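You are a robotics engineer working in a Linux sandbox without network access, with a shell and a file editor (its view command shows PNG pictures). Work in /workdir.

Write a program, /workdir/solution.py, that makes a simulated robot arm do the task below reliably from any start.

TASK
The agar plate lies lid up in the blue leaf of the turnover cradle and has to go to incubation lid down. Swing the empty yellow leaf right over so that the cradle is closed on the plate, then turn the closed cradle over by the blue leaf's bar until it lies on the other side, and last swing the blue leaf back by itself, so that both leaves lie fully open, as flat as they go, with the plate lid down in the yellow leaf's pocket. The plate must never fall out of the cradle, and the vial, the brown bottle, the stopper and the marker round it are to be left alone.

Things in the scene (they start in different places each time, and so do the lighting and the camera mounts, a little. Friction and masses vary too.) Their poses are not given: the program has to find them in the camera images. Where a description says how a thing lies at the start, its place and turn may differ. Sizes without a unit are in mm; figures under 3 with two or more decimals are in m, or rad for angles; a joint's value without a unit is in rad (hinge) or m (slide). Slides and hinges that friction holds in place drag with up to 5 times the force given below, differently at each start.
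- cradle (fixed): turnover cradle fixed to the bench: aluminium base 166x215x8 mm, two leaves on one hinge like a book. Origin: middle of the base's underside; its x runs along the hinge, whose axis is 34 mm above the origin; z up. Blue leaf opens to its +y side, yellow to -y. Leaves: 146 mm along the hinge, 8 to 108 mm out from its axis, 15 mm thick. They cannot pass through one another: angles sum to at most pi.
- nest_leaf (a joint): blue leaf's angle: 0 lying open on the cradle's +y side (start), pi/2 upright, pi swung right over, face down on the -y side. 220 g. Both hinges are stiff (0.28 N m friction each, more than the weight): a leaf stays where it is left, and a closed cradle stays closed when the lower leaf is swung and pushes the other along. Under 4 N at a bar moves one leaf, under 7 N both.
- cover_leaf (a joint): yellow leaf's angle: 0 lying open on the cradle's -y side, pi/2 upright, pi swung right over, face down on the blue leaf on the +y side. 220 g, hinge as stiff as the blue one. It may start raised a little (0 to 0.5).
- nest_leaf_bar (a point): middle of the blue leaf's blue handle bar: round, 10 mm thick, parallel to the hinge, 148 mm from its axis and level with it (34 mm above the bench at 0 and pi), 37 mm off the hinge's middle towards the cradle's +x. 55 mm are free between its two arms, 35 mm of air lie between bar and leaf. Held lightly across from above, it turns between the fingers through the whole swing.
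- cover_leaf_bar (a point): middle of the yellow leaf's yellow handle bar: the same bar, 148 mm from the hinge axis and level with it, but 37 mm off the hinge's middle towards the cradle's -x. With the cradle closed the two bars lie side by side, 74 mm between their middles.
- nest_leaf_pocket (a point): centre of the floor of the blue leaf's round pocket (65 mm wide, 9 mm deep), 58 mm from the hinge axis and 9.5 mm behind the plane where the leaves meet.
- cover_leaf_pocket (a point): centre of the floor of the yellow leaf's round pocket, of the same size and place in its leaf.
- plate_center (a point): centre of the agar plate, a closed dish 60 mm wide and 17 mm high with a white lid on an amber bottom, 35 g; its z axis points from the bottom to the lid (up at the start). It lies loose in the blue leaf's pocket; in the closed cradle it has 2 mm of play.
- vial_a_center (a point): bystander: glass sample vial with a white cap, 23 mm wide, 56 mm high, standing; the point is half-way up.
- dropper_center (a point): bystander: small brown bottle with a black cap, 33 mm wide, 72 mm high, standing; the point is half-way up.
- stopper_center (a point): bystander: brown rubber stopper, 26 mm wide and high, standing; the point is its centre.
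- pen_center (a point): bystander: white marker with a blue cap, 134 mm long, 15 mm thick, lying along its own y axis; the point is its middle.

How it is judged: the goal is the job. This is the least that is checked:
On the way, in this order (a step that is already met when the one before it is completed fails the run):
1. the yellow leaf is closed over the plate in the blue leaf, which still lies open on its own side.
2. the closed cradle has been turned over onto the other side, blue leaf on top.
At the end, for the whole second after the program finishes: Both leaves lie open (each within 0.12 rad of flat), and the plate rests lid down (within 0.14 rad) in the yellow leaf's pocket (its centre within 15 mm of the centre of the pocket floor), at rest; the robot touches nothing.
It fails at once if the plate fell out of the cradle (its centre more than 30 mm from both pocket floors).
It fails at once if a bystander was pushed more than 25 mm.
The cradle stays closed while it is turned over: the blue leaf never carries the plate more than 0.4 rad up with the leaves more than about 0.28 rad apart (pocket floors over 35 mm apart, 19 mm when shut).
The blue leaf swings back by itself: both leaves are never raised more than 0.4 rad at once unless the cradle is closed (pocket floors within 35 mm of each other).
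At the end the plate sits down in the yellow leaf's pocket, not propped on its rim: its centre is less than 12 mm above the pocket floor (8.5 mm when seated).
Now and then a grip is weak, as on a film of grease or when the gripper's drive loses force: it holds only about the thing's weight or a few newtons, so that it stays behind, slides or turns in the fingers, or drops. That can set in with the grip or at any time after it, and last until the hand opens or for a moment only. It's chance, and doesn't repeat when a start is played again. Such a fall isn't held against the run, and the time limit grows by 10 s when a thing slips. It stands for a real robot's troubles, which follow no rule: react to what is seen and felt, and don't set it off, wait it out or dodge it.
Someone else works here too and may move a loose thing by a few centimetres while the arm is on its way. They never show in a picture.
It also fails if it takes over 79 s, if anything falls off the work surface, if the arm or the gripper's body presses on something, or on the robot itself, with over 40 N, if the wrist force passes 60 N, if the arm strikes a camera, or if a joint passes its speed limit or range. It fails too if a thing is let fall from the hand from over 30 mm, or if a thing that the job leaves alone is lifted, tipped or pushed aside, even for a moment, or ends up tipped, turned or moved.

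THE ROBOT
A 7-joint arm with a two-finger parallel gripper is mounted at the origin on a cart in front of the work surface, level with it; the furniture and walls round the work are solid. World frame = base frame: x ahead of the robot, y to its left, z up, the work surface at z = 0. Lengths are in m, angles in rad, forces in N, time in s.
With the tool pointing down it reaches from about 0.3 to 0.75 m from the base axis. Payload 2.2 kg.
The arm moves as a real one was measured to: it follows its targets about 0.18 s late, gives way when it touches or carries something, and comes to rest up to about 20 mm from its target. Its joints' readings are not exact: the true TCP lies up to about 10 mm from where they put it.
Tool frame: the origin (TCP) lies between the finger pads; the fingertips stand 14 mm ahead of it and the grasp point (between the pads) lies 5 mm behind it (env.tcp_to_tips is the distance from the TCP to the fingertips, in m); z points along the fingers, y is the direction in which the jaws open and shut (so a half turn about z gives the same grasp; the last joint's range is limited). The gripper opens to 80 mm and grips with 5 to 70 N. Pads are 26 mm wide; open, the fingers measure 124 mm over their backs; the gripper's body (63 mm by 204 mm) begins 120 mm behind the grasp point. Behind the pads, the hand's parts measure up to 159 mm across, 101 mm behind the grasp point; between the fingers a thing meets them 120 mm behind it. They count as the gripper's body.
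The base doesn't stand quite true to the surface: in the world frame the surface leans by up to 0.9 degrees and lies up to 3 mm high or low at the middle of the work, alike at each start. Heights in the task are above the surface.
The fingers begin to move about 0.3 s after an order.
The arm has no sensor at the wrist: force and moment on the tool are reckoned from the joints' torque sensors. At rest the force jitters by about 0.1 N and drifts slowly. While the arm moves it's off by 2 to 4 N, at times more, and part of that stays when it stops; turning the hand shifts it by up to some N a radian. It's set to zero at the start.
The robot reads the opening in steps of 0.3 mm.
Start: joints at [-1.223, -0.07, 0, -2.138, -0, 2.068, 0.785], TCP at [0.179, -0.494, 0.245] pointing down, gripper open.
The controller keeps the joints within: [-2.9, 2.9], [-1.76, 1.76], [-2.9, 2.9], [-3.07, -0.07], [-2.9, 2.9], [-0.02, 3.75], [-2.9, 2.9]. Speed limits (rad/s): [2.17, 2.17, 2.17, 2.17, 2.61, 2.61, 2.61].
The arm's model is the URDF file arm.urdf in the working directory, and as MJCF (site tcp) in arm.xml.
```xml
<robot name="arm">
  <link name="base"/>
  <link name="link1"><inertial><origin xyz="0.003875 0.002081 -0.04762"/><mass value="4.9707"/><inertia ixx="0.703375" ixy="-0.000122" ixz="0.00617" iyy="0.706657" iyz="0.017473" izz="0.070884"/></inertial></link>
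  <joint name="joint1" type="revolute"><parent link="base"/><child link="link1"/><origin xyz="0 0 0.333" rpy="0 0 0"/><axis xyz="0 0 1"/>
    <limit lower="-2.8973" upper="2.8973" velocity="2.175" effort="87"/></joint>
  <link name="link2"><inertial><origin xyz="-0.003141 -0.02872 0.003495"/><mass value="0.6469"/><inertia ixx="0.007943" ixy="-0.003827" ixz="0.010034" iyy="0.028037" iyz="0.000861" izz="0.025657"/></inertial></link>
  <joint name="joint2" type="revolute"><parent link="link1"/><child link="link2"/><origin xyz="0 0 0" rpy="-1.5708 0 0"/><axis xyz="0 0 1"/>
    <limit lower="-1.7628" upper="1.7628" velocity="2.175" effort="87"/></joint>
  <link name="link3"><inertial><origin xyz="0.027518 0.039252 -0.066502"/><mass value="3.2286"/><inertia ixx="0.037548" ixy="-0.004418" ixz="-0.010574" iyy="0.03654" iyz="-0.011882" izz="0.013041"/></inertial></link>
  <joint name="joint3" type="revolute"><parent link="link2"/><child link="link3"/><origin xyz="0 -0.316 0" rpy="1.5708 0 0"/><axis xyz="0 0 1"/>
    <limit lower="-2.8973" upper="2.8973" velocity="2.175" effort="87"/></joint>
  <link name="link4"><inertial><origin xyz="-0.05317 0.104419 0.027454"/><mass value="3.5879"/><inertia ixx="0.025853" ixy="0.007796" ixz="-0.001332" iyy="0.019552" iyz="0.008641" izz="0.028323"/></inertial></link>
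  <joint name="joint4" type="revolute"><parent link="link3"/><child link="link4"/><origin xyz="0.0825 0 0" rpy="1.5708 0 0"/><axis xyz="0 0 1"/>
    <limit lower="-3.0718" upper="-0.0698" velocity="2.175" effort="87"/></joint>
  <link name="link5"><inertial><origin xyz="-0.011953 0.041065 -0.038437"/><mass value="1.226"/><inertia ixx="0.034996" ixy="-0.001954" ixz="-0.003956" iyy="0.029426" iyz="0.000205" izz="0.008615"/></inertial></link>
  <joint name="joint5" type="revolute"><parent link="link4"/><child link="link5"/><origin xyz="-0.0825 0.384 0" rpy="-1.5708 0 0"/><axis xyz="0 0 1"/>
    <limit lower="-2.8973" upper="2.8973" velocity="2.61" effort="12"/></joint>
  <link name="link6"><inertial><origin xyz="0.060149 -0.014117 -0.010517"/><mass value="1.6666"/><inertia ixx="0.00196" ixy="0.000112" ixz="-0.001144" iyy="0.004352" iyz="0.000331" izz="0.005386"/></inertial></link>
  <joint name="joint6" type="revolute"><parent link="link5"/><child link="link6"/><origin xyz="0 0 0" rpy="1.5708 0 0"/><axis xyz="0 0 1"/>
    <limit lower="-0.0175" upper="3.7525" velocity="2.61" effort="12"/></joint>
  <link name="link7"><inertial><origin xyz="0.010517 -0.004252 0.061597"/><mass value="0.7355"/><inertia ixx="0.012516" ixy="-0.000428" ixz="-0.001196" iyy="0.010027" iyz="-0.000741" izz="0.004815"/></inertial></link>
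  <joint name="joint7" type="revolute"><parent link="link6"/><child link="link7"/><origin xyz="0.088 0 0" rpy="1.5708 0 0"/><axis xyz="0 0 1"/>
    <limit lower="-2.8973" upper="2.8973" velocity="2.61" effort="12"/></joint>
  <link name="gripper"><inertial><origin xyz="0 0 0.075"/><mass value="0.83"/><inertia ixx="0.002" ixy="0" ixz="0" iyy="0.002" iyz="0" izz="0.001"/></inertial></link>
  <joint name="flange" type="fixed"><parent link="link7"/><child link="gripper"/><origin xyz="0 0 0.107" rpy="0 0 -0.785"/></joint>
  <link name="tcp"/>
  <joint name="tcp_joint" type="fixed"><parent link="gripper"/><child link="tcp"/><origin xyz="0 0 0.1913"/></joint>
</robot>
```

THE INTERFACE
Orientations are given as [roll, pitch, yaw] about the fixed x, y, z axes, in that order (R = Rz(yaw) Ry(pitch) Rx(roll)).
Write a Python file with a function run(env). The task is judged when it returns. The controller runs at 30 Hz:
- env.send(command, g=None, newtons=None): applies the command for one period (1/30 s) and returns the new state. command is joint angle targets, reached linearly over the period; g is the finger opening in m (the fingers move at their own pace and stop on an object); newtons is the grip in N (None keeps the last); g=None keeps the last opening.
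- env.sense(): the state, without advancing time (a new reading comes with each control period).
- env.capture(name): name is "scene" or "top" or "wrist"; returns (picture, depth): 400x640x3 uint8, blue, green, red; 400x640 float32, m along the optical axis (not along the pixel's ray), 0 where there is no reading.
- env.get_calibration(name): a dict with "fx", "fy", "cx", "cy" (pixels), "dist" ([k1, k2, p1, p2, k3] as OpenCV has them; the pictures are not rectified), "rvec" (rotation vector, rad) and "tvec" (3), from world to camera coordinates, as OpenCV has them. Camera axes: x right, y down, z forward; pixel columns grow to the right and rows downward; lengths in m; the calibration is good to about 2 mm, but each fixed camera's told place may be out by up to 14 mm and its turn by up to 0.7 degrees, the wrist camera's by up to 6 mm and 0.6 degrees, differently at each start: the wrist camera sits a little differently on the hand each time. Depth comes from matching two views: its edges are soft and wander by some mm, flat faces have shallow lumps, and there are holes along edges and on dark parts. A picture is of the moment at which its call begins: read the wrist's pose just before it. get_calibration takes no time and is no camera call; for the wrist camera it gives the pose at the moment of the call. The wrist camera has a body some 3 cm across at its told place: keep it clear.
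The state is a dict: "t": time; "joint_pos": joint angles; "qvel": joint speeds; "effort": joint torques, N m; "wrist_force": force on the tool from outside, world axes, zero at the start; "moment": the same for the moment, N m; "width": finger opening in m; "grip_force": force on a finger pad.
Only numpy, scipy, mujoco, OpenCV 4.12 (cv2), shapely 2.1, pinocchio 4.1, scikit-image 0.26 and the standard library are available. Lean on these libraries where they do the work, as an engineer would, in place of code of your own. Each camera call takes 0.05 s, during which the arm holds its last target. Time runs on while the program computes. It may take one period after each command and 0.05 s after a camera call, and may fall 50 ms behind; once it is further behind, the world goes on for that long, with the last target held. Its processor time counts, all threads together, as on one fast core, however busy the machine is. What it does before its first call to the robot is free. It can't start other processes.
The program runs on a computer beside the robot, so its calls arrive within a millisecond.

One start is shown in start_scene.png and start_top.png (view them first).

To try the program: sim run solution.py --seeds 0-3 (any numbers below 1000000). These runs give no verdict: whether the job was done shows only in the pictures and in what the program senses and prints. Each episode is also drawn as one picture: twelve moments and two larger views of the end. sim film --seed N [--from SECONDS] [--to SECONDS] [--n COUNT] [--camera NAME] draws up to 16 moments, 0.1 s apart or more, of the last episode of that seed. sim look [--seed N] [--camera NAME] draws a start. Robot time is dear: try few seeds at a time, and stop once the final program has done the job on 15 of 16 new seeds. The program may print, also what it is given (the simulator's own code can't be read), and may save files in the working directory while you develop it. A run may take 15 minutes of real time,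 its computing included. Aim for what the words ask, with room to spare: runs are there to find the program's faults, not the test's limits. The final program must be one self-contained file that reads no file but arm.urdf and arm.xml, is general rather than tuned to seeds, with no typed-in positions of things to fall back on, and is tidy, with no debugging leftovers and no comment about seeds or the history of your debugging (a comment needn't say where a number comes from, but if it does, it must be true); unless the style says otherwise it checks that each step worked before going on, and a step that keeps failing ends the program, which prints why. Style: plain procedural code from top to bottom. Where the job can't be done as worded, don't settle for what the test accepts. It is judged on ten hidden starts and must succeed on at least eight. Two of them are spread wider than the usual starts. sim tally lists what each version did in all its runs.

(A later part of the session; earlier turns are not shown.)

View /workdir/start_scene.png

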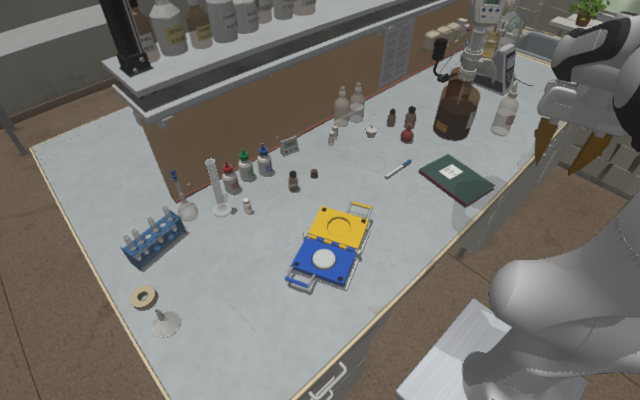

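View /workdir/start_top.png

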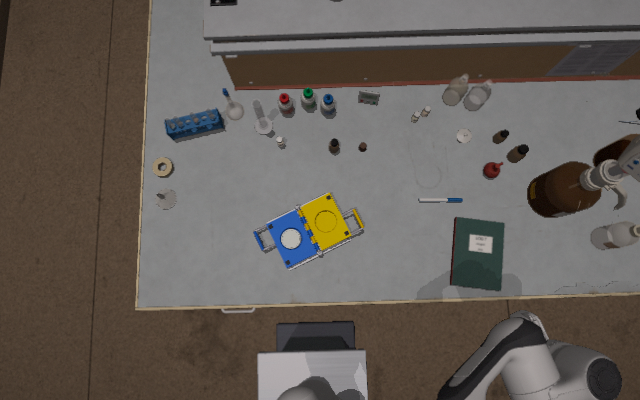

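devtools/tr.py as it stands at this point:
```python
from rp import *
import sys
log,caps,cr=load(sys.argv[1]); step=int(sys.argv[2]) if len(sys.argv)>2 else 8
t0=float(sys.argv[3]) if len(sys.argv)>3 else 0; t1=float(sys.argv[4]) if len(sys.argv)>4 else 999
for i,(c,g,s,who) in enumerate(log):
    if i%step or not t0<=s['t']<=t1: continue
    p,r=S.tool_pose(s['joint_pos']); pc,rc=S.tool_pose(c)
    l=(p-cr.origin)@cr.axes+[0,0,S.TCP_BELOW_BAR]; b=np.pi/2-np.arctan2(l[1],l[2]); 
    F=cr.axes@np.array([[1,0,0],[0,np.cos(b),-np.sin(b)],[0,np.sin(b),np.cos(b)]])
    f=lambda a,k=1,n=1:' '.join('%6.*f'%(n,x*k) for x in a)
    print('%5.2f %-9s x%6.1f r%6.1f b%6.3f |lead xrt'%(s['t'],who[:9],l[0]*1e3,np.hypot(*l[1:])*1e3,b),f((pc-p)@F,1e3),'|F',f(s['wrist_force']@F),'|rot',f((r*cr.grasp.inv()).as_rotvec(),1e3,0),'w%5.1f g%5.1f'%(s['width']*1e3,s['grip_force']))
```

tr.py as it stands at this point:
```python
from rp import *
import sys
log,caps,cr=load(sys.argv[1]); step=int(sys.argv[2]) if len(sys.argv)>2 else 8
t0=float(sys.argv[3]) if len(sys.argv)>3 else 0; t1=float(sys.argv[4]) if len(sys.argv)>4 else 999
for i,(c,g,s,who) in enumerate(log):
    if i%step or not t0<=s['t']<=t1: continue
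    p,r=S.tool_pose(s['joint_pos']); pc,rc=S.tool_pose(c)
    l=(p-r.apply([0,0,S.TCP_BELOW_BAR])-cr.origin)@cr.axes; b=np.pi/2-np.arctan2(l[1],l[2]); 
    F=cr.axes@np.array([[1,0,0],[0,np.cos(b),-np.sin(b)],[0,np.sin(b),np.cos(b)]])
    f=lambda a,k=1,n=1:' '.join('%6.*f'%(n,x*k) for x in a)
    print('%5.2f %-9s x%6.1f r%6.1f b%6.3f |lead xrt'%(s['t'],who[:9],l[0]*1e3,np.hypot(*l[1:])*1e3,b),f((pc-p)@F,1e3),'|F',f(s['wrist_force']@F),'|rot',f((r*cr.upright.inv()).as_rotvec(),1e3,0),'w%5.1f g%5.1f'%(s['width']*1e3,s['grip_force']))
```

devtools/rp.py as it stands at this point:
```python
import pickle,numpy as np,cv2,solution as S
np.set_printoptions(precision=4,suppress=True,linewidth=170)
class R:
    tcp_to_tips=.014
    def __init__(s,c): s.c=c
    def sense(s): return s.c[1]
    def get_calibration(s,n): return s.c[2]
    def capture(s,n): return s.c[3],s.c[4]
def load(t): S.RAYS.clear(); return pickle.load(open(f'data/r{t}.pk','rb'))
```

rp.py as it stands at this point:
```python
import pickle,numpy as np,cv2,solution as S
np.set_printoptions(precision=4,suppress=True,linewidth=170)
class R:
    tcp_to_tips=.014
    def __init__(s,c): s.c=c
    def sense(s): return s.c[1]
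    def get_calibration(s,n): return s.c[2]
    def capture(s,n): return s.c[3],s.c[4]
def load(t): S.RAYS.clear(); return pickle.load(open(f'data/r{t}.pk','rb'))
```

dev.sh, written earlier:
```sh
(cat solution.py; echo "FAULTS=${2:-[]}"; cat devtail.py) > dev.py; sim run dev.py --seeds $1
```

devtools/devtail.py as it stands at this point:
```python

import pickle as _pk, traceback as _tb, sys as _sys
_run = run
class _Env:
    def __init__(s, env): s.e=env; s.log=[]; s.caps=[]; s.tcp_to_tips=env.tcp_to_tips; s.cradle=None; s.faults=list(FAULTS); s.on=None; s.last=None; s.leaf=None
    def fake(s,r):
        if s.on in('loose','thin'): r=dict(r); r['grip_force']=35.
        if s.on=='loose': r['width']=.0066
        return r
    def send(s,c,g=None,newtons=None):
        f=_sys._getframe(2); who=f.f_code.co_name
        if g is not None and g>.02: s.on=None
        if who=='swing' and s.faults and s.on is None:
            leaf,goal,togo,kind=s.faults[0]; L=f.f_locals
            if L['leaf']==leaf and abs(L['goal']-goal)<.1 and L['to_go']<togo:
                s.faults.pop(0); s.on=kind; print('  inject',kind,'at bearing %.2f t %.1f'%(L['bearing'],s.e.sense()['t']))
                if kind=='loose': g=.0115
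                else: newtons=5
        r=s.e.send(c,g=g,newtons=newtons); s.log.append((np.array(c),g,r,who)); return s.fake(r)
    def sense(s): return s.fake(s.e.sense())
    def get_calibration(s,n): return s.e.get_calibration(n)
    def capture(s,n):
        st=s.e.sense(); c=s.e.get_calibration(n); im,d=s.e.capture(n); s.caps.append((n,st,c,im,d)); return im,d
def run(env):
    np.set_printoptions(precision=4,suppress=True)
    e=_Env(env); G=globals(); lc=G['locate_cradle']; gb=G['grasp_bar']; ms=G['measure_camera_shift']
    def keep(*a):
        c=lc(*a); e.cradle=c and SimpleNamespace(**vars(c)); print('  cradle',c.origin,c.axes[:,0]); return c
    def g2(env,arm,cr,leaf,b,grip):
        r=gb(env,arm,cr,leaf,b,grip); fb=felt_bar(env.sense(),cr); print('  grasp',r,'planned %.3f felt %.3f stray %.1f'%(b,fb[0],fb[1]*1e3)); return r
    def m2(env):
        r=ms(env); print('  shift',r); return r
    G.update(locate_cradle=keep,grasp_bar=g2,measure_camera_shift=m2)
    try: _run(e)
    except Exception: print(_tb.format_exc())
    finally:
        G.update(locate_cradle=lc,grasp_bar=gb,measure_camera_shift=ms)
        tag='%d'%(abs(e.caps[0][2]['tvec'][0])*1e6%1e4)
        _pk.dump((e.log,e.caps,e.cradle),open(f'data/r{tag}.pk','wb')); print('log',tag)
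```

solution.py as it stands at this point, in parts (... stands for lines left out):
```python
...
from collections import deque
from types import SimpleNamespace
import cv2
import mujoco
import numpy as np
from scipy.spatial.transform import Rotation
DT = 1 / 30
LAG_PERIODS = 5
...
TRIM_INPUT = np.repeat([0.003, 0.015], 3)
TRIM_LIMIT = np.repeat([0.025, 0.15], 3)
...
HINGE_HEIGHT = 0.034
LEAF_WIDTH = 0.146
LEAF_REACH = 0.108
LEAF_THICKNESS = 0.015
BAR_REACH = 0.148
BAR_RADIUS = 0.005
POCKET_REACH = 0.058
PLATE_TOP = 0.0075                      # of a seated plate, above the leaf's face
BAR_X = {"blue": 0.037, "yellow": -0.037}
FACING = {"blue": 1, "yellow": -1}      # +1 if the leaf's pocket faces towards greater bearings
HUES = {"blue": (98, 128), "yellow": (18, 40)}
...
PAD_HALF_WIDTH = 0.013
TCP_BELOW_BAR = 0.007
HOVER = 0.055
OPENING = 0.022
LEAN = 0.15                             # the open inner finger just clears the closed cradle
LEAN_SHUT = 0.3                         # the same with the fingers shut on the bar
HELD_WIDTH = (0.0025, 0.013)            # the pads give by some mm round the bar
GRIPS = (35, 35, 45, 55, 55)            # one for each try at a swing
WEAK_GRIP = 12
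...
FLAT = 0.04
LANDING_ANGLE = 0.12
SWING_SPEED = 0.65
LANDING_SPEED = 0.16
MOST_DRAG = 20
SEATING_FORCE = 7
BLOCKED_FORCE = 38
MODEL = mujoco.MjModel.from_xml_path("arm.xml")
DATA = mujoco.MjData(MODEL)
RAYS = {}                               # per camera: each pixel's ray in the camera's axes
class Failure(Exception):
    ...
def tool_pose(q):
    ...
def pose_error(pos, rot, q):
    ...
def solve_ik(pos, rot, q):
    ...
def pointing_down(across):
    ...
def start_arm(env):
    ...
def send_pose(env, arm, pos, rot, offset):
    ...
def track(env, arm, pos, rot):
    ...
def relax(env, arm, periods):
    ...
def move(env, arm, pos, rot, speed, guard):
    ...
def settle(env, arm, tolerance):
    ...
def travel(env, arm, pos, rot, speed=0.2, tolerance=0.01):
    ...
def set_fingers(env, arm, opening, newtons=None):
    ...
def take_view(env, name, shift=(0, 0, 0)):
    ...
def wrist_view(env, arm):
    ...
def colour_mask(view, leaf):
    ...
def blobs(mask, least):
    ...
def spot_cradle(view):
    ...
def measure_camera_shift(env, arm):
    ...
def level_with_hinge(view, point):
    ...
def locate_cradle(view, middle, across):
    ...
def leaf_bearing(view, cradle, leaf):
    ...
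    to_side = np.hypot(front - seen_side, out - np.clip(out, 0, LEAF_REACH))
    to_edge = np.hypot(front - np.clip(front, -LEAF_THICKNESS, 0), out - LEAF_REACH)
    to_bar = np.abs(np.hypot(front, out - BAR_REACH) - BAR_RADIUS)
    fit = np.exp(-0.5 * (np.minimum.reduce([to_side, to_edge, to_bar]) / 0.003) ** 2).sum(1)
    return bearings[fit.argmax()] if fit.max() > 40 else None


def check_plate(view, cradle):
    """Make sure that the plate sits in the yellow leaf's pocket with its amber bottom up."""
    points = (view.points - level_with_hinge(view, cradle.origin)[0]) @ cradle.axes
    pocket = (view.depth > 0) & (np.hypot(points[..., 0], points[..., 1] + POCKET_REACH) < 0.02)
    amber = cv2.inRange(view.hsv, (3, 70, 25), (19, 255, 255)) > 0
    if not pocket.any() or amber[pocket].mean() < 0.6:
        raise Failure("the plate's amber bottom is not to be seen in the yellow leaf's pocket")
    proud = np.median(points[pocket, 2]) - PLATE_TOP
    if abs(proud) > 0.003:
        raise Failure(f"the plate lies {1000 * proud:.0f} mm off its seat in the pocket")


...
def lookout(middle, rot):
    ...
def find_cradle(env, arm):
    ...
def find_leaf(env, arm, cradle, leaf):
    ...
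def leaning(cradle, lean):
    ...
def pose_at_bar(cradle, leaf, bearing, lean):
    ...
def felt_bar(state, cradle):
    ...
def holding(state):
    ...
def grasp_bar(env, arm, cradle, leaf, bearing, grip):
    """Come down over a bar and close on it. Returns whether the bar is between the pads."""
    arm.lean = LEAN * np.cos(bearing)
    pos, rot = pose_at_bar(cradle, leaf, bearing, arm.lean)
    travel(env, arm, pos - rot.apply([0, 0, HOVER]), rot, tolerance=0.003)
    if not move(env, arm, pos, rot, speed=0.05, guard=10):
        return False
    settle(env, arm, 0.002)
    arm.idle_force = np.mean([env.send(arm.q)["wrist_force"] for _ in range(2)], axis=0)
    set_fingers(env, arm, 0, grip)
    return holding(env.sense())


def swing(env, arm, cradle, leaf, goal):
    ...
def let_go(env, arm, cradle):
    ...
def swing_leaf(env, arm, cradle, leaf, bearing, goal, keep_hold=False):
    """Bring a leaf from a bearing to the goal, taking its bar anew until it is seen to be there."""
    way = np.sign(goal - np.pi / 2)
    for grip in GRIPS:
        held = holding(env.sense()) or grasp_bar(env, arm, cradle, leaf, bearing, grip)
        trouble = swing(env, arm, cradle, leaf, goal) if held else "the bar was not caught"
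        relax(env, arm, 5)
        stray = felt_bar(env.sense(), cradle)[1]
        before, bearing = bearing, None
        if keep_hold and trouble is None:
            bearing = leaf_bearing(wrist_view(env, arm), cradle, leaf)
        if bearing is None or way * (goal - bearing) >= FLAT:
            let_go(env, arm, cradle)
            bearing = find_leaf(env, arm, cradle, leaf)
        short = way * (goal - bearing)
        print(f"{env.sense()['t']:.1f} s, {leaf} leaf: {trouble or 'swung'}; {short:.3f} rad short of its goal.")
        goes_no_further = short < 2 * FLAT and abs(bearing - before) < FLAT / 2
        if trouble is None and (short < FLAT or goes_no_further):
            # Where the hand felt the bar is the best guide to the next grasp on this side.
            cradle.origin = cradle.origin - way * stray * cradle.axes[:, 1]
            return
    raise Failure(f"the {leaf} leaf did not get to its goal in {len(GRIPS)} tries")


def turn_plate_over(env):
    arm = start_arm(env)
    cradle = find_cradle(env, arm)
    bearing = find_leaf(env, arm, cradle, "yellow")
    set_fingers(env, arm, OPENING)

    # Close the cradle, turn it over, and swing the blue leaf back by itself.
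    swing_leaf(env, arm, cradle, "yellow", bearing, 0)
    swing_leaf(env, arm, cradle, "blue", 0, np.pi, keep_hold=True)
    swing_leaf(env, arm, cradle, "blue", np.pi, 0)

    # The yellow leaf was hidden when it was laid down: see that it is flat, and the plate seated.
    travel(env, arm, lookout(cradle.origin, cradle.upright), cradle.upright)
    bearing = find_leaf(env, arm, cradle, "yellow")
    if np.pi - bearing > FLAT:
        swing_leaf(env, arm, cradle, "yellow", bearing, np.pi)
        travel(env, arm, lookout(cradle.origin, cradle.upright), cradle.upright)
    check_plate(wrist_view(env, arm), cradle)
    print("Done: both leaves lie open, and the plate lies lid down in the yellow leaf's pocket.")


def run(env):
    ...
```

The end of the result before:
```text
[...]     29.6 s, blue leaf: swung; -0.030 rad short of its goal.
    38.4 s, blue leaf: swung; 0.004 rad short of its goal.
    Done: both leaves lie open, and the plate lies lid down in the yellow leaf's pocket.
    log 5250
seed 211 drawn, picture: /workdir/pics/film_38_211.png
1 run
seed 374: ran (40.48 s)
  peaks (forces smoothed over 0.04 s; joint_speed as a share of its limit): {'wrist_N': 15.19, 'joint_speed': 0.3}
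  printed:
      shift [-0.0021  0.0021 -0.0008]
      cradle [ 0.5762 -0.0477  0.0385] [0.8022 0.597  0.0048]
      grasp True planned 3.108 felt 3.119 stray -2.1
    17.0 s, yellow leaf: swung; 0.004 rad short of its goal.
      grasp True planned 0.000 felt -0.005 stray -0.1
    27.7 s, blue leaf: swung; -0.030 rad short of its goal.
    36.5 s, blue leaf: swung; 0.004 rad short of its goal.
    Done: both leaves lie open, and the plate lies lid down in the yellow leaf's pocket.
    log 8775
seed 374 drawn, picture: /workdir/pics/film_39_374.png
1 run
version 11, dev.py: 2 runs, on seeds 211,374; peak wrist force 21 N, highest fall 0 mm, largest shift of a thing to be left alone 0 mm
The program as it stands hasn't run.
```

```bash
cd /workdir; python3 tr.py 5250 5 15.5 33 | cut -c1-150; python3 -c "
from rp import *
for t in (5250,8775):
    log,caps,cr=load(t)
    print([(round(l[2]['t'],1),round(l[2]['grip_force'],1),l[3]) for l in log if l[2]['width']>.018 and l[2]['grip_force']>0])
log,caps,cr=load(5250)
ims=[c[3] for c in caps[4:8]]
cv2.imwrite('pics/m.png',np.vstack([np.hstack(ims[:2]),np.hstack(ims[2:])]))"
```

View /workdir/pics/m.png

```text
15.57 swing     x -38.7 r 151.8 b 0.053 |lead xrt    1.7    0.5  -14.8 |F   -2.3    2.1   10.1 |rot    122    100     -4 w  6.6 g 35.0
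15.73 swing     x -38.6 r 151.9 b 0.029 |lead xrt    1.6    0.3  -15.1 |F   -1.5    2.7    9.9 |rot    121     96     -2 w  6.6 g 35.0
15.90 swing     x -38.6 r 152.0 b 0.003 |lead xrt    1.6    0.0  -15.2 |F   -0.7    1.7    9.7 |rot    120     94     -1 w  6.6 g 35.0
16.07 swing     x -38.5 r 152.1 b-0.010 |lead xrt    1.5   -0.5  -17.3 |F   -4.3    2.1   13.5 |rot    120     93      0 w  6.6 g 35.0
16.23 swing     x -38.5 r 152.2 b-0.010 |lead xrt    1.5   -0.8  -21.2 |F   -4.1    1.7   14.7 |rot    121     93      1 w  6.6 g 35.0
16.40 swing     x -38.5 r 152.2 b-0.011 |lead xrt    1.5   -1.2  -25.1 |F   -4.8    1.5   17.7 |rot    121     93      1 w  6.6 g 35.0
16.57 relax     x -38.3 r 152.1 b-0.009 |lead xrt   -0.2    0.1   -0.3 |F   -4.2    1.5    7.5 |rot    121     92      1 w  6.6 g 35.0
16.73 let_go    x -38.3 r 152.1 b-0.009 |lead xrt   -0.2    0.1   -0.3 |F   -4.3    1.5    7.7 |rot    121     92      1 w  6.6 g 35.0
16.90 let_go    x -38.3 r 152.1 b-0.009 |lead xrt   -0.2    0.1   -0.3 |F   -2.5    1.4    3.8 |rot    121     92      1 w  7.9 g  5.5
17.07 let_go    x -38.9 r 152.4 b-0.016 |lead xrt    0.4   -0.2    0.8 |F    0.4   -0.6    0.6 |rot    121     94      1 w 20.5 g  0.0
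17.23 relax     x -39.4 r 152.7 b-0.022 |lead xrt    0.0   -0.0    0.1 |F    0.0   -0.9    1.2 |rot    120     96      1 w 21.8 g  0.0
17.40 track     x -39.5 r 152.7 b-0.023 |lead xrt    0.4   -1.1    5.2 |F    0.1   -0.6    1.6 |rot    120     96      1 w 22.1 g  0.0
17.57 track     x -39.5 r 152.7 b-0.023 |lead xrt    0.4   -4.1   19.8 |F   -0.2   -0.9    1.4 |rot    120     96      1 w 22.1 g  0.0
17.73 track     x -37.1 r 150.8 b 0.016 |lead xrt   -3.2   -4.7   33.9 |F   -1.1    2.3   -0.1 |rot    121     87      5 w 22.1 g  0.0
17.90 track     x -36.4 r 149.0 b 0.135 |lead xrt   -5.7   -0.7   30.3 |F   -0.4    1.6   -1.6 |rot    122     88     10 w 22.1 g  0.0
18.07 track     x -37.5 r 148.8 b 0.265 |lead xrt   -5.1    3.4   17.4 |F    0.5    0.5    1.1 |rot    123     87      6 w 22.1 g  0.0
18.23 track     x -38.6 r 150.7 b 0.330 |lead xrt   -3.8    2.8    8.2 |F   -0.3    0.6    0.5 |rot    122     86      4 w 22.1 g  0.0
18.45 track     x -39.5 r 151.4 b 0.337 |lead xrt    1.3    1.8    7.2 |F   -0.8    1.2   -0.2 |rot    120     89      3 w 22.1 g  0.0
18.62 track     x -38.6 r 151.4 b 0.345 |lead xrt   20.6    2.2    6.7 |F   -1.4    1.6    0.3 |rot    120     89      2 w 22.1 g  0.0
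18.78 track     x -26.1 r 152.5 b 0.384 |lead xrt   39.3    1.1   -1.7 |F   -2.0    1.2    2.1 |rot    121     87     -1 w 22.1 g  0.0
18.95 track     x   1.4 r 155.3 b 0.399 |lead xrt   34.2   -3.3   -5.9 |F   -2.7    1.5    1.1 |rot    122     86      0 w 22.1 g  0.0
19.12 track     x  26.8 r 154.8 b 0.368 |lead xrt   16.5   -3.2    0.8 |F   -1.0    2.3    0.9 |rot    120     91      2 w 22.1 g  0.0
19.28 track     x  39.4 r 151.2 b 0.340 |lead xrt    0.8    2.0    8.7 |F    0.9    1.6    2.2 |rot    119     94      2 w 22.1 g  0.0
19.45 track     x  41.2 r 150.6 b 0.341 |lead xrt   -4.1    3.9   10.1 |F   -0.8    1.7    0.3 |rot    119     94      2 w 22.1 g  0.0
19.62 track     x  41.1 r 150.6 b 0.342 |lead xrt   -5.6    4.4   10.8 |F   -0.4    2.2    0.9 |rot    118     94      2 w 22.1 g  0.0
19.78 track     x  41.2 r 150.9 b 0.348 |lead xrt   -7.1    4.5   10.6 |F   -0.7    1.6    0.5 |rot    119     94      2 w 22.1 g  0.0
19.95 track     x  41.3 r 151.3 b 0.357 |lead xrt   -8.8    4.3    9.3 |F    0.1    1.8   -1.1 |rot    119     93      2 w 22.1 g  0.0
20.12 track     x  41.3 r 151.6 b 0.362 |lead xrt  -10.4    4.2    8.3 |F    0.3    1.7   -0.9 |rot    119     93      2 w 22.1 g  0.0
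20.28 track     x  40.9 r 151.7 b 0.360 |lead xrt  -11.2    3.8    6.8 |F   -0.0    1.5   -0.5 |rot    119     93      1 w 22.1 g  0.0
20.45 track     x  38.9 r 151.9 b 0.351 |lead xrt   -9.5    2.4    2.9 |F    1.2    1.0    0.7 |rot    117     97      1 w 22.1 g  0.0
20.62 track     x  35.3 r 152.3 b 0.329 |lead xrt   -4.1   -0.1   -2.8 |F    0.8    2.6    0.6 |rot    115    104      1 w 22.1 g  0.0
20.78 track     x  31.8 r 151.9 b 0.300 |lead xrt    3.1   -1.7   -9.9 |F   -0.5    2.4    1.3 |rot    113    107     -1 w 22.1 g  0.0
20.95 track     x  31.6 r 149.1 b 0.249 |lead xrt    5.4    1.8  -13.8 |F   -0.5    2.1    3.3 |rot    112     99     -3 w 22.1 g  0.0
21.12 track     x  32.2 r 148.6 b 0.169 |lead xrt    6.1    3.3  -10.4 |F    1.1    1.6    2.1 |rot    109     98     -1 w 22.1 g  0.0
21.28 track     x  33.3 r 149.0 b 0.098 |lead xrt    6.1    4.0   -6.5 |F    0.6    1.2    1.5 |rot    107     96      0 w 22.1 g  0.0
21.45 track     x  34.2 r 149.5 b 0.048 |lead xrt    5.8    4.9   -4.3 |F    0.6    1.7    2.5 |rot    109     95     -5 w 22.1 g  0.0
21.62 track     x  34.9 r 150.4 b 0.015 |lead xrt    5.7    5.1   -1.3 |F   -0.4    0.9    1.3 |rot    111     95     -8 w 22.1 g  0.0
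21.78 g2        x  35.4 r 151.7 b-0.003 |lead xrt    5.5    3.8    1.9 |F   -1.5    2.0    1.9 |rot    112     95     -9 w 22.1 g  0.0
21.95 grasp_bar x  35.8 r 152.1 b-0.004 |lead xrt    5.1    3.4    2.1 |F   -1.2    2.1    2.3 |rot    113     94     -7 w 22.1 g  0.0
22.12 grasp_bar x  35.9 r 152.1 b-0.004 |lead xrt    5.1    3.4    2.0 |F   -1.2    2.0    2.5 |rot    113     94     -7 w 22.1 g  0.0
22.28 grasp_bar x  35.9 r 152.2 b-0.004 |lead xrt    5.0    3.3    2.0 |F   -1.3    4.4    3.1 |rot    114     94     -7 w  9.5 g  2.2
22.45 swing     x  36.1 r 152.9 b-0.004 |lead xrt    0.9   -0.8    0.2 |F   -5.2    2.5    6.2 |rot    116     94     -4 w  6.6 g 35.0
22.62 swing     x  36.0 r 152.9 b-0.004 |lead xrt    1.0   -0.7    4.2 |F   -4.5    1.9    6.4 |rot    116     95     -4 w  6.6 g 35.0
22.78 swing     x  36.1 r 152.9 b-0.003 |lead xrt    0.9   -0.7   12.9 |F   -4.0    2.4    3.1 |rot    116     94     -4 w  6.6 g 35.0
22.95 swing     x  36.2 r 152.9 b-0.002 |lead xrt    0.8   -0.6   26.5 |F   -2.6    2.0   -3.0 |rot    116     94     -4 w  6.6 g 35.0
23.12 swing     x  36.3 r 152.8 b 0.001 |lead xrt    0.7   -0.5   42.2 |F   -1.8    1.9  -11.6 |rot    116     93     -4 w  6.6 g 35.0
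23.28 swing     x  36.4 r 152.8 b 0.013 |lead xrt    0.6   -0.2   56.4 |F   -2.2    1.8  -16.1 |rot    116     93     -3 w  6.6 g 35.0
23.45 swing     x  36.3 r 152.6 b 0.084 |lead xrt    0.7    0.4   61.6 |F    0.1   -0.7  -18.2 |rot    119     94     -3 w  6.6 g 35.0
23.62 swing     x  36.0 r 152.2 b 0.198 |lead xrt    0.9   -0.0   60.3 |F    1.7   -1.1  -16.2 |rot    122     92     -3 w  6.6 g 35.0
23.78 swing     x  35.8 r 151.8 b 0.314 |lead xrt    1.1   -0.7   58.6 |F    1.8   -1.8  -16.8 |rot    124     91     -3 w  6.6 g 35.0
23.95 swing     x  35.7 r 151.5 b 0.419 |lead xrt    1.2   -1.6   58.9 |F    1.7   -1.0  -16.9 |rot    122     94     -2 w  6.6 g 35.0
24.12 swing     x  35.7 r 151.2 b 0.513 |lead xrt    1.4   -2.5   60.6 |F    1.1   -1.6  -17.3 |rot    118     96      1 w  6.6 g 35.0
24.28 swing     x  35.6 r 151.1 b 0.608 |lead xrt    1.4   -3.3   62.3 |F    0.0    0.4  -16.2 |rot    112     95      3 w  6.6 g 35.0
24.45 swing     x  35.6 r 151.1 b 0.704 |lead xrt    1.5   -4.0   63.8 |F    0.7    1.6  -16.7 |rot    106     89      4 w  6.6 g 35.0
24.62 swing     x  35.5 r 151.1 b 0.801 |lead xrt    1.5   -4.7   65.2 |F   -1.0    2.3  -16.1 |rot     98     81      4 w  6.6 g 35.0
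24.78 swing     x  35.5 r 151.3 b 0.899 |lead xrt    1.5   -5.2   66.5 |F   -1.7    4.9  -17.8 |rot     89     72      4 w  6.6 g 35.0
24.95 swing     x  35.5 r 151.5 b 0.998 |lead xrt    1.5   -5.5   67.6 |F   -1.2    4.1  -16.8 |rot     79     61      2 w  6.6 g 35.0
25.12 swing     x  35.5 r 151.9 b 1.100 |lead xrt    1.5   -5.9   68.2 |F   -4.0    6.9  -18.9 |rot     67     49      0 w  6.6 g 35.0
25.28 swing     x  35.4 r 152.3 b 1.213 |lead xrt    1.5   -6.1   67.4 |F   -1.0    5.5  -16.7 |rot     53     32     -2 w  6.6 g 35.0
25.45 swing     x  35.4 r 152.5 b 1.326 |lead xrt    1.5   -6.6   66.5 |F   -0.3    4.8  -17.6 |rot     38     14     -2 w  6.6 g 35.0
25.62 swing     x  35.5 r 152.5 b 1.440 |lead xrt    1.4   -6.4   65.6 |F   -2.4    5.6  -19.5 |rot     22     -2     -2 w  6.6 g 35.0
25.78 swing     x  35.6 r 152.6 b 1.559 |lead xrt    1.3   -6.1   63.9 |F   -1.4    7.3  -15.2 |rot      4    -16     -2 w  6.6 g 35.0
25.95 swing     x  35.7 r 152.6 b 1.684 |lead xrt    1.3   -5.5   61.5 |F   -0.3    4.9  -16.2 |rot    -16    -27     -3 w  6.6 g 35.0
26.12 swing     x  35.8 r 151.8 b 1.803 |lead xrt    1.2   -4.4   60.0 |F    0.2    4.4  -16.4 |rot    -49    -39      5 w  6.6 g 35.0
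26.28 swing     x  36.1 r 150.4 b 1.937 |lead xrt    0.9   -2.6   56.3 |F   -0.1    4.9  -17.1 |rot    -86    -64     16 w  6.6 g 35.0
26.45 swing     x  36.5 r 149.0 b 2.078 |lead xrt    0.5   -1.2   51.7 |F   -1.5    2.1  -16.1 |rot   -126    -95     12 w  6.6 g 35.0
26.62 swing     x  36.9 r 147.8 b 2.215 |lead xrt    0.2   -0.2   47.7 |F   -2.0    2.8  -15.0 |rot   -163   -123      7 w  6.6 g 35.0
26.78 swing     x  37.2 r 146.8 b 2.346 |lead xrt   -0.2    0.5   44.7 |F   -1.3    1.2  -17.0 |rot   -192   -147      3 w  6.6 g 35.0
26.95 swing     x  37.4 r 146.0 b 2.468 |lead xrt   -0.4    1.3   43.0 |F   -0.6    1.7  -14.6 |rot   -211   -167      2 w  6.6 g 35.0
27.12 swing     x  37.6 r 145.4 b 2.583 |lead xrt   -0.6    1.8   42.6 |F   -0.5    2.1  -15.8 |rot   -223   -181      1 w  6.6 g 35.0
27.28 swing     x  37.7 r 145.1 b 2.694 |lead xrt   -0.8    2.3   42.1 |F   -0.8   -2.3  -15.8 |rot   -231   -188      1 w  6.6 g 35.0
27.45 swing     x  37.9 r 145.0 b 2.807 |lead xrt   -1.0    2.3   38.5 |F    0.6   -0.7  -15.2 |rot   -239   -191     -0 w  6.6 g 35.0
27.62 swing     x  38.1 r 144.9 b 2.907 |lead xrt   -1.1    2.0   33.2 |F    0.5   -2.5  -13.4 |rot   -246   -193     -1 w  6.6 g 35.0
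27.78 swing     x  38.2 r 145.0 b 2.979 |lead xrt   -1.2    1.7   29.1 |F    0.6   -0.7  -12.7 |rot   -250   -194     -1 w  6.6 g 35.0
27.95 swing     x  38.2 r 145.0 b 3.023 |lead xrt   -1.2    1.7   27.3 |F   -0.4   -1.1  -12.7 |rot   -250   -193     -1 w  6.6 g 35.0
28.12 swing     x  38.3 r 145.1 b 3.051 |lead xrt   -1.2    1.6   27.3 |F    1.0   -2.6  -13.4 |rot   -249   -192     -1 w  6.6 g 35.0
28.28 swing     x  38.3 r 145.2 b 3.075 |lead xrt   -1.2    1.3   27.8 |F   -1.0   -3.3  -12.4 |rot   -249   -191     -1 w  6.6 g 35.0
28.45 swing     x  38.3 r 145.2 b 3.100 |lead xrt   -1.3    1.0   28.1 |F   -0.6   -2.4  -11.8 |rot   -248   -190     -1 w  6.6 g 35.0
28.62 swing     x  38.3 r 145.3 b 3.127 |lead xrt   -1.3    0.9   28.2 |F   -0.6   -2.4  -13.4 |rot   -246   -189     -1 w  6.6 g 35.0
28.78 swing     x  38.3 r 145.4 b 3.153 |lead xrt   -1.3    0.8   28.3 |F    1.0   -2.1  -14.3 |rot   -245   -188     -1 w  6.6 g 35.0
28.95 swing     x  38.4 r 145.6 b 3.176 |lead xrt   -1.4    0.4   29.1 |F   -4.4   -7.0  -20.2 |rot   -242   -188     -2 w  6.6 g 35.0
29.12 swing     x  38.4 r 145.5 b 3.176 |lead xrt   -1.4   -0.3   33.0 |F   -3.8   -5.6  -20.4 |rot   -241   -188     -3 w  6.6 g 35.0
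29.28 swing     x  38.4 r 145.4 b 3.176 |lead xrt   -1.4   -1.0   36.9 |F   -3.8   -5.7  -21.0 |rot   -241   -188     -4 w  6.6 g 35.0
29.45 relax     x  38.4 r 145.4 b 3.177 |lead xrt   -0.1   -0.0   -0.0 |F   -4.1   -5.8  -22.9 |rot   -241   -188     -4 w  6.6 g 35.0
29.67 swing     x  38.7 r 145.7 b 3.171 |lead xrt   -1.7   -0.3   -0.6 |F   -3.7   -5.5   -7.8 |rot   -241   -189     -4 w  6.6 g 35.0
29.83 swing     x  38.8 r 145.7 b 3.171 |lead xrt   -1.8   -1.0   -5.4 |F   -3.4   -5.2   -6.5 |rot   -241   -189     -4 w  6.6 g 35.0
30.00 swing     x  38.9 r 145.6 b 3.169 |lead xrt   -1.9   -1.3  -15.1 |F   -2.4   -1.9   -2.7 |rot   -240   -189     -3 w  6.6 g 35.0
30.17 swing     x  38.8 r 145.6 b 3.167 |lead xrt   -1.8   -0.9  -29.4 |F    1.2    2.7    5.1 |rot   -236   -188     -1 w  6.6 g 35.0
30.33 swing     x  38.8 r 145.7 b 3.146 |lead xrt   -1.9    0.2  -42.5 |F    1.5    0.8    8.7 |rot   -232   -185     -0 w  6.6 g 35.0
30.50 swing     x  38.7 r 145.6 b 3.067 |lead xrt   -1.7    1.0  -46.9 |F    0.3   -3.8    8.3 |rot   -229   -180     -1 w  6.6 g 35.0
30.67 swing     x  38.7 r 145.5 b 2.954 |lead xrt   -1.6    0.9  -46.5 |F   -2.3   -4.0    8.6 |rot   -233   -173     -3 w  6.6 g 35.0
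30.83 swing     x  38.6 r 145.4 b 2.845 |lead xrt   -1.5    0.4  -46.6 |F   -0.5   -3.4    9.1 |rot   -238   -168     -5 w  6.6 g 35.0
31.00 swing     x  38.5 r 145.3 b 2.740 |lead xrt   -1.5    0.1  -47.4 |F   -1.4   -4.7    7.9 |rot   -234   -169     -4 w  6.6 g 35.0
31.17 swing     x  38.4 r 145.4 b 2.629 |lead xrt   -1.3   -0.4  -47.3 |F   -2.3   -3.7    9.5 |rot   -224   -167     -4 w  6.6 g 35.0
31.33 swing     x  38.2 r 145.6 b 2.514 |lead xrt   -1.2   -0.8  -46.5 |F   -1.1   -1.6    9.5 |rot   -211   -162     -3 w  6.6 g 35.0
31.50 swing     x  37.9 r 146.0 b 2.400 |lead xrt   -1.0   -1.4  -45.9 |F   -1.2   -2.6    8.1 |rot   -194   -152     -2 w  6.6 g 35.0
31.67 swing     x  37.7 r 146.5 b 2.290 |lead xrt   -0.7   -2.0  -46.0 |F    0.2   -2.0    7.0 |rot   -174   -138     -2 w  6.6 g 35.0
31.83 swing     x  37.5 r 147.0 b 2.185 |lead xrt   -0.5   -2.7  -46.6 |F   -1.8   -1.8    8.4 |rot   -154   -123     -2 w  6.6 g 35.0
32.00 swing     x  37.3 r 147.6 b 2.083 |lead xrt   -0.3   -3.2  -47.6 |F   -2.7   -1.0    9.0 |rot   -133   -106     -2 w  6.6 g 35.0
32.17 swing     x  37.1 r 148.3 b 1.982 |lead xrt   -0.1   -3.6  -48.8 |F   -3.3   -0.1    9.4 |rot   -111    -89     -1 w  6.6 g 35.0
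32.33 swing     x  36.9 r 148.9 b 1.880 |lead xrt    0.1   -3.7  -49.9 |F   -3.0    1.5    7.3 |rot    -88    -71     -1 w  6.6 g 35.0
32.50 swing     x  36.7 r 149.5 b 1.778 |lead xrt    0.3   -3.7  -50.8 |F   -4.1    4.3    8.2 |rot    -63    -52     -1 w  6.6 g 35.0
32.67 swing     x  36.5 r 150.0 b 1.673 |lead xrt    0.5   -3.4  -51.2 |F   -5.4    3.3    9.1 |rot    -36    -32     -0 w  6.6 g 35.0
32.83 swing     x  36.3 r 150.4 b 1.563 |lead xrt    0.7   -3.0  -51.0 |F   -4.1    5.7    8.2 |rot     -8    -10      0 w  6.6 g 35.0
33.00 swing     x  36.2 r 150.0 b 1.446 |lead xrt    0.8   -1.4  -49.5 |F   -5.5    5.9    8.6 |rot     21     14      2 w  6.6 g 35.0
[]
[]
```

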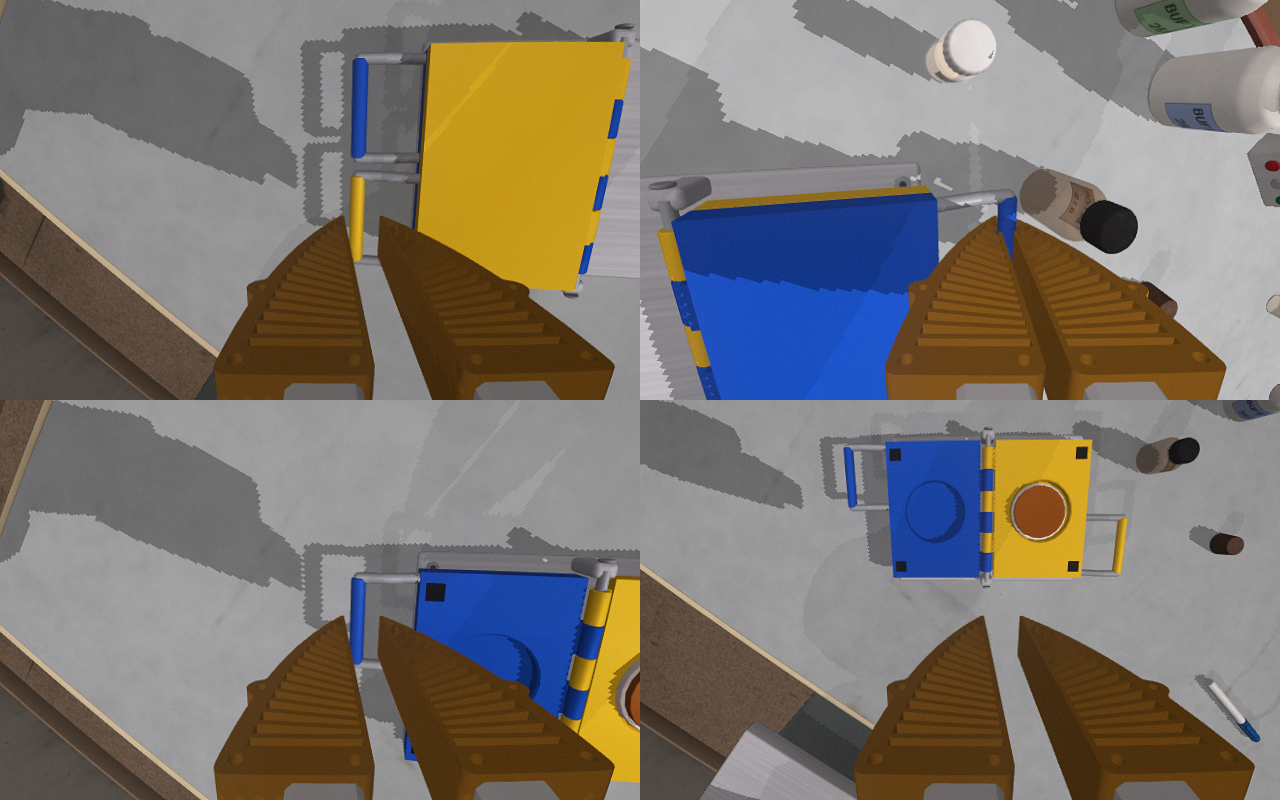

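```bash
cd /workdir; python3 -c "
from rp import *
from types import SimpleNamespace as N
for t in (5250,8775):
    log,caps,cr=load(t); arm=N(camera_shift=np.zeros(3)); arm.camera_shift=S.measure_camera_shift(R(caps[1]),arm)
    for c in caps[4:8]:
        v=S.wrist_view(R(c),arm); o,up=S.level_with_hinge(v,cr.origin)
        P=(v.points-cr.origin)@cr.axes*1e3; b=S.colour_mask(v,'blue')&~v.near_fingers&(v.depth>0)&(abs(P[...,0])<70)&(abs(P[...,1])>40)&(abs(P[...,1])<100)
        bench=(abs(P[...,2]+34)<5)&(abs(abs(P[...,1])-170)<50)&(abs(P[...,0])<120)&(v.depth>0)
        print(t,(o-cr.origin)@cr.axes*1e3,up@cr.axes,'blue z',np.median(P[b,2]) if b.any() else 0,'bench near bar',np.median(P[bench,2]),S.leaf_bearing(v,cr,'blue'))"
```

```text
5250 [-0.001  -0.0041  1.0284] [-0.001  -0.0039  1.    ] blue z 0 bench near bar -32.25445954896264 0.012000000000000094
5250 [ 0.0162 -0.0075  1.8323] [ 0.0088 -0.0041  1.    ] blue z 14.919721805746901 bench near bar -33.96926537119351 3.172000000000003
5250 [-0.0027 -0.0051  1.5126] [-0.0018 -0.0034  1.    ] blue z 1.4056823424842644 bench near bar -31.812795216840982 0.004000000000000087
5250 [0.     0.     0.0246] [0.0001 0.     1.    ] blue z -0.7848122396530074 bench near bar -33.96736774374073 -0.00399999999999992
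8775 [-0.0022 -0.0019  0.5901] [-0.0038 -0.0033  1.    ] blue z 0 bench near bar -32.75027438164818 0.012000000000000094
8775 [ 0.0031 -0.0013  0.3514] [ 0.0089 -0.0037  1.    ] blue z 13.692050484308538 bench near bar -35.313978147215174 3.164000000000003
8775 [-0.0025 -0.0018  0.5874] [-0.0042 -0.0031  1.    ] blue z 0.45179871274954514 bench near bar -32.66181499456819 0.004000000000000087
8775 [-0.    -0.    -0.089] [0.0003 0.     1.    ] blue z -0.8877889069504584 bench near bar -34.033920457151346 -0.00399999999999992
```

```bash
cd /workdir; sh dev.sh 7 "[('yellow',0,2.3,'weak'),('blue',3.14,0.45,'loose'),('blue',0,3.2,'thin')]" | grep -v drawn
(sed 's/if np.pi - bearing > FLAT:/if True:/' solution.py; echo "FAULTS=[('blue',3.14,1.0,'weak'),('blue',0,0.3,'loose')]"; cat devtail.py) > dev.py; sim run dev.py --seeds 8 | grep -v drawn; sim tally | tail -3
```

```text
seed 7: ran (54.5 s)
  peaks (forces smoothed over 0.04 s; joint_speed as a share of its limit): {'wrist_N': 29.81, 'joint_speed': 0.37}
  printed:
      shift [0.0019 0.0008 0.0017]
      cradle [ 0.5701 -0.      0.0376] [ 0.7398 -0.6725  0.0202]
      grasp True planned 2.748 felt 2.758 stray -1.8
      inject weak at bearing 2.30 t 10.7
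    12.8 s, yellow leaf: the grip went weak; 2.188 rad short of its goal.
      grasp True planned 2.188 felt 2.185 stray -1.4
    22.4 s, yellow leaf: swung; 0.004 rad short of its goal.
      grasp True planned 0.000 felt -0.007 stray -2.1
      inject loose at bearing 2.69 t 31.1
    35.5 s, blue leaf: swung; 0.066 rad short of its goal.
      grasp True planned 3.076 felt 3.095 stray 4.0
    41.5 s, blue leaf: swung; -0.006 rad short of its goal.
      inject thin at bearing 3.19 t 41.5
    50.4 s, blue leaf: swung; -0.004 rad short of its goal.
    Done: both leaves lie open, and the plate lies lid down in the yellow leaf's pocket.
    log 8173
1 run
seed 8: ran (65.43 s)
  peaks (forces smoothed over 0.04 s; joint_speed as a share of its limit): {'wrist_N': 28.31, 'joint_speed': 0.39}
  printed:
      shift [0.0028 0.0008 0.0017]
      cradle [0.5245 0.0634 0.0371] [0.9148 0.4038 0.0097]
      grasp True planned 3.092 felt 3.102 stray -3.6
    17.0 s, yellow leaf: swung; 0.004 rad short of its goal.
      grasp True planned 0.000 felt -0.001 stray 0.1
      inject weak at bearing 2.14 t 25.4
    27.8 s, blue leaf: the bar slipped; 0.946 rad short of its goal.
      grasp True planned 2.196 felt 2.194 stray -2.2
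    34.6 s, blue leaf: swung; -0.006 rad short of its goal.
      inject loose at bearing 0.28 t 39.7
    43.0 s, blue leaf: swung; 0.196 rad short of its goal.
      grasp True planned 0.196 felt 0.182 stray 4.1
    50.4 s, blue leaf: swung; 0.004 rad short of its goal.
      grasp True planned 3.148 felt 3.148 stray 3.5
    61.7 s, yellow leaf: swung; -0.006 rad short of its goal.
    Done: both leaves lie open, and the plate lies lid down in the yellow leaf's pocket.
    log 6882
1 run
version 12, dev.py: 1 runs, on seeds 7; peak wrist force 30 N, highest fall 0 mm, largest shift of a thing to be left alone 0 mm
version 13, dev.py: 1 runs, on seeds 8; peak wrist force 28 N, highest fall 0 mm, largest shift of a thing to be left alone 0 mm
The program as it stands hasn't run.
```

```bash
cd /workdir; python3 - <<'E'
s=open('solution.py').read()
def rep(a,b):
    global s
    assert s.count(a)==1,(s.count(a),a); s=s.replace(a,b)
rep('''def check_plate(''','''def bar_offset(view, leaf, pos, rot):
    """The shift along the jaws that centres a grasp pose on the bar, seen from just above it."""
    mask = colour_mask(view, leaf) & (view.depth > 0) & ~view.near_fingers
    x, y, z = ((view.points[mask] - pos) @ rot.as_matrix()).T
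    on_bar = (x > 0.008) & (x < 0.026) & (np.hypot(y, z + TCP_BELOW_BAR) < 0.015)
    return rot.apply([0, np.median(y[on_bar]) if on_bar.sum() > 50 else 0, 0])


def check_plate(''')
rep('''    travel(env, arm, pos - rot.apply([0, 0, HOVER]), rot, tolerance=0.003)
''','''    back = rot.apply([0, 0, -HOVER])
    travel(env, arm, pos + back, rot)
    pos = pos + bar_offset(wrist_view(env, arm), leaf, pos, rot)
    travel(env, arm, pos + back, rot, tolerance=0.003)
''')
rep('''        stray = felt_bar(env.sense(), cradle)[1]
''','')
rep('''            # Where the hand felt the bar is the best guide to the next grasp on this side.
            cradle.origin = cradle.origin - way * stray * cradle.axes[:, 1]
''','')
open('solution.py','w').write(s)
d=open('devtail.py').read()
d=d.replace("r=gb(env,arm,cr,leaf,b,grip); fb=felt_bar(env.sense(),cr);","r=gb(env,arm,cr,leaf,b,grip); fb=felt_bar(env.sense(),cr); p,ro=tool_pose(env.sense()['joint_pos']); print('  visual shift %.1f, felt minus aimed %.1f'%(ro.inv().apply(arm.trail[-1][0]-pose_at_bar(cr,leaf,b,arm.lean)[0])[1]*1e3, ro.inv().apply(p-arm.trail[-1][0])[1]*1e3),end='');")
open('devtail.py','w').write(d)
E
sh dev.sh 8 "[('blue',3.14,2.4,'weak'),('blue',3.14,1.6,'weak'),('blue',3.14,0.45,'loose')]" | grep -v drawn; sh dev.sh 374 "[('yellow',0,0.9,'weak'),('blue',0,0.3,'loose')]" | grep -v drawn; sim tally | tail -3
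```

```text
seed 8: ran (63.9 s)
  peaks (forces smoothed over 0.04 s; joint_speed as a share of its limit): {'wrist_N': 23.32, 'joint_speed': 0.41}
  printed:
      shift [0.0028 0.0008 0.0017]
      cradle [0.5245 0.0634 0.0371] [0.9148 0.4038 0.0097]
      visual shift -3.5, felt minus aimed -0.3  grasp True planned 3.092 felt 3.100 stray -3.7
    17.6 s, yellow leaf: swung; 0.004 rad short of its goal.
      visual shift -6.5, felt minus aimed -0.4  grasp True planned 0.000 felt 0.007 stray 6.8
      inject weak at bearing 0.74 t 24.2
    26.3 s, blue leaf: the bar slipped; 2.426 rad short of its goal.
      visual shift -3.6, felt minus aimed -0.4  grasp True planned 0.716 felt 0.693 stray 2.6
      inject weak at bearing 1.54 t 32.0
    34.0 s, blue leaf: the bar slipped; 1.594 rad short of its goal.
      visual shift -1.4, felt minus aimed -0.1  grasp True planned 1.548 felt 1.538 stray -0.7
      inject loose at bearing 2.71 t 39.6
    44.4 s, blue leaf: swung; 0.226 rad short of its goal.
      visual shift -4.4, felt minus aimed -0.0  grasp True planned 2.916 felt 2.926 stray -4.6
    51.0 s, blue leaf: swung; -0.014 rad short of its goal.
    59.9 s, blue leaf: swung; 0.004 rad short of its goal.
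    Done: both leaves lie open, and the plate lies lid down in the yellow leaf's pocket.
    log 6882
1 run
seed 374: ran (46.65 s)
  peaks (forces smoothed over 0.04 s; joint_speed as a share of its limit): {'wrist_N': 15.36, 'joint_speed': 0.3}
  printed:
      shift [-0.0021  0.0021 -0.0008]
      cradle [ 0.5762 -0.0477  0.0385] [0.8022 0.597  0.0048]
      visual shift -1.8, felt minus aimed -0.5  grasp True planned 3.108 felt 3.113 stray -2.2
      inject weak at bearing 0.90 t 13.7
    15.8 s, yellow leaf: the grip went weak; 0.716 rad short of its goal.
      visual shift -1.2, felt minus aimed 0.1  grasp True planned 0.716 felt 0.704 stray 0.1
    23.5 s, yellow leaf: swung; 0.004 rad short of its goal.
      visual shift -3.0, felt minus aimed -1.0  grasp True planned 0.000 felt -0.002 stray 4.1
    34.3 s, blue leaf: swung; -0.038 rad short of its goal.
      inject loose at bearing 0.29 t 39.3
    42.6 s, blue leaf: swung; 0.004 rad short of its goal.
    Done: both leaves lie open, and the plate lies lid down in the yellow leaf's pocket.
    log 8775
1 run
version 14, dev.py: 1 runs, on seeds 8; peak wrist force 23 N, highest fall 0 mm, largest shift of a thing to be left alone 0 mm
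version 15, dev.py: 1 runs, on seeds 374; peak wrist force 15 N, highest fall 0 mm, largest shift of a thing to be left alone 0 mm
The program as it stands hasn't run.
```

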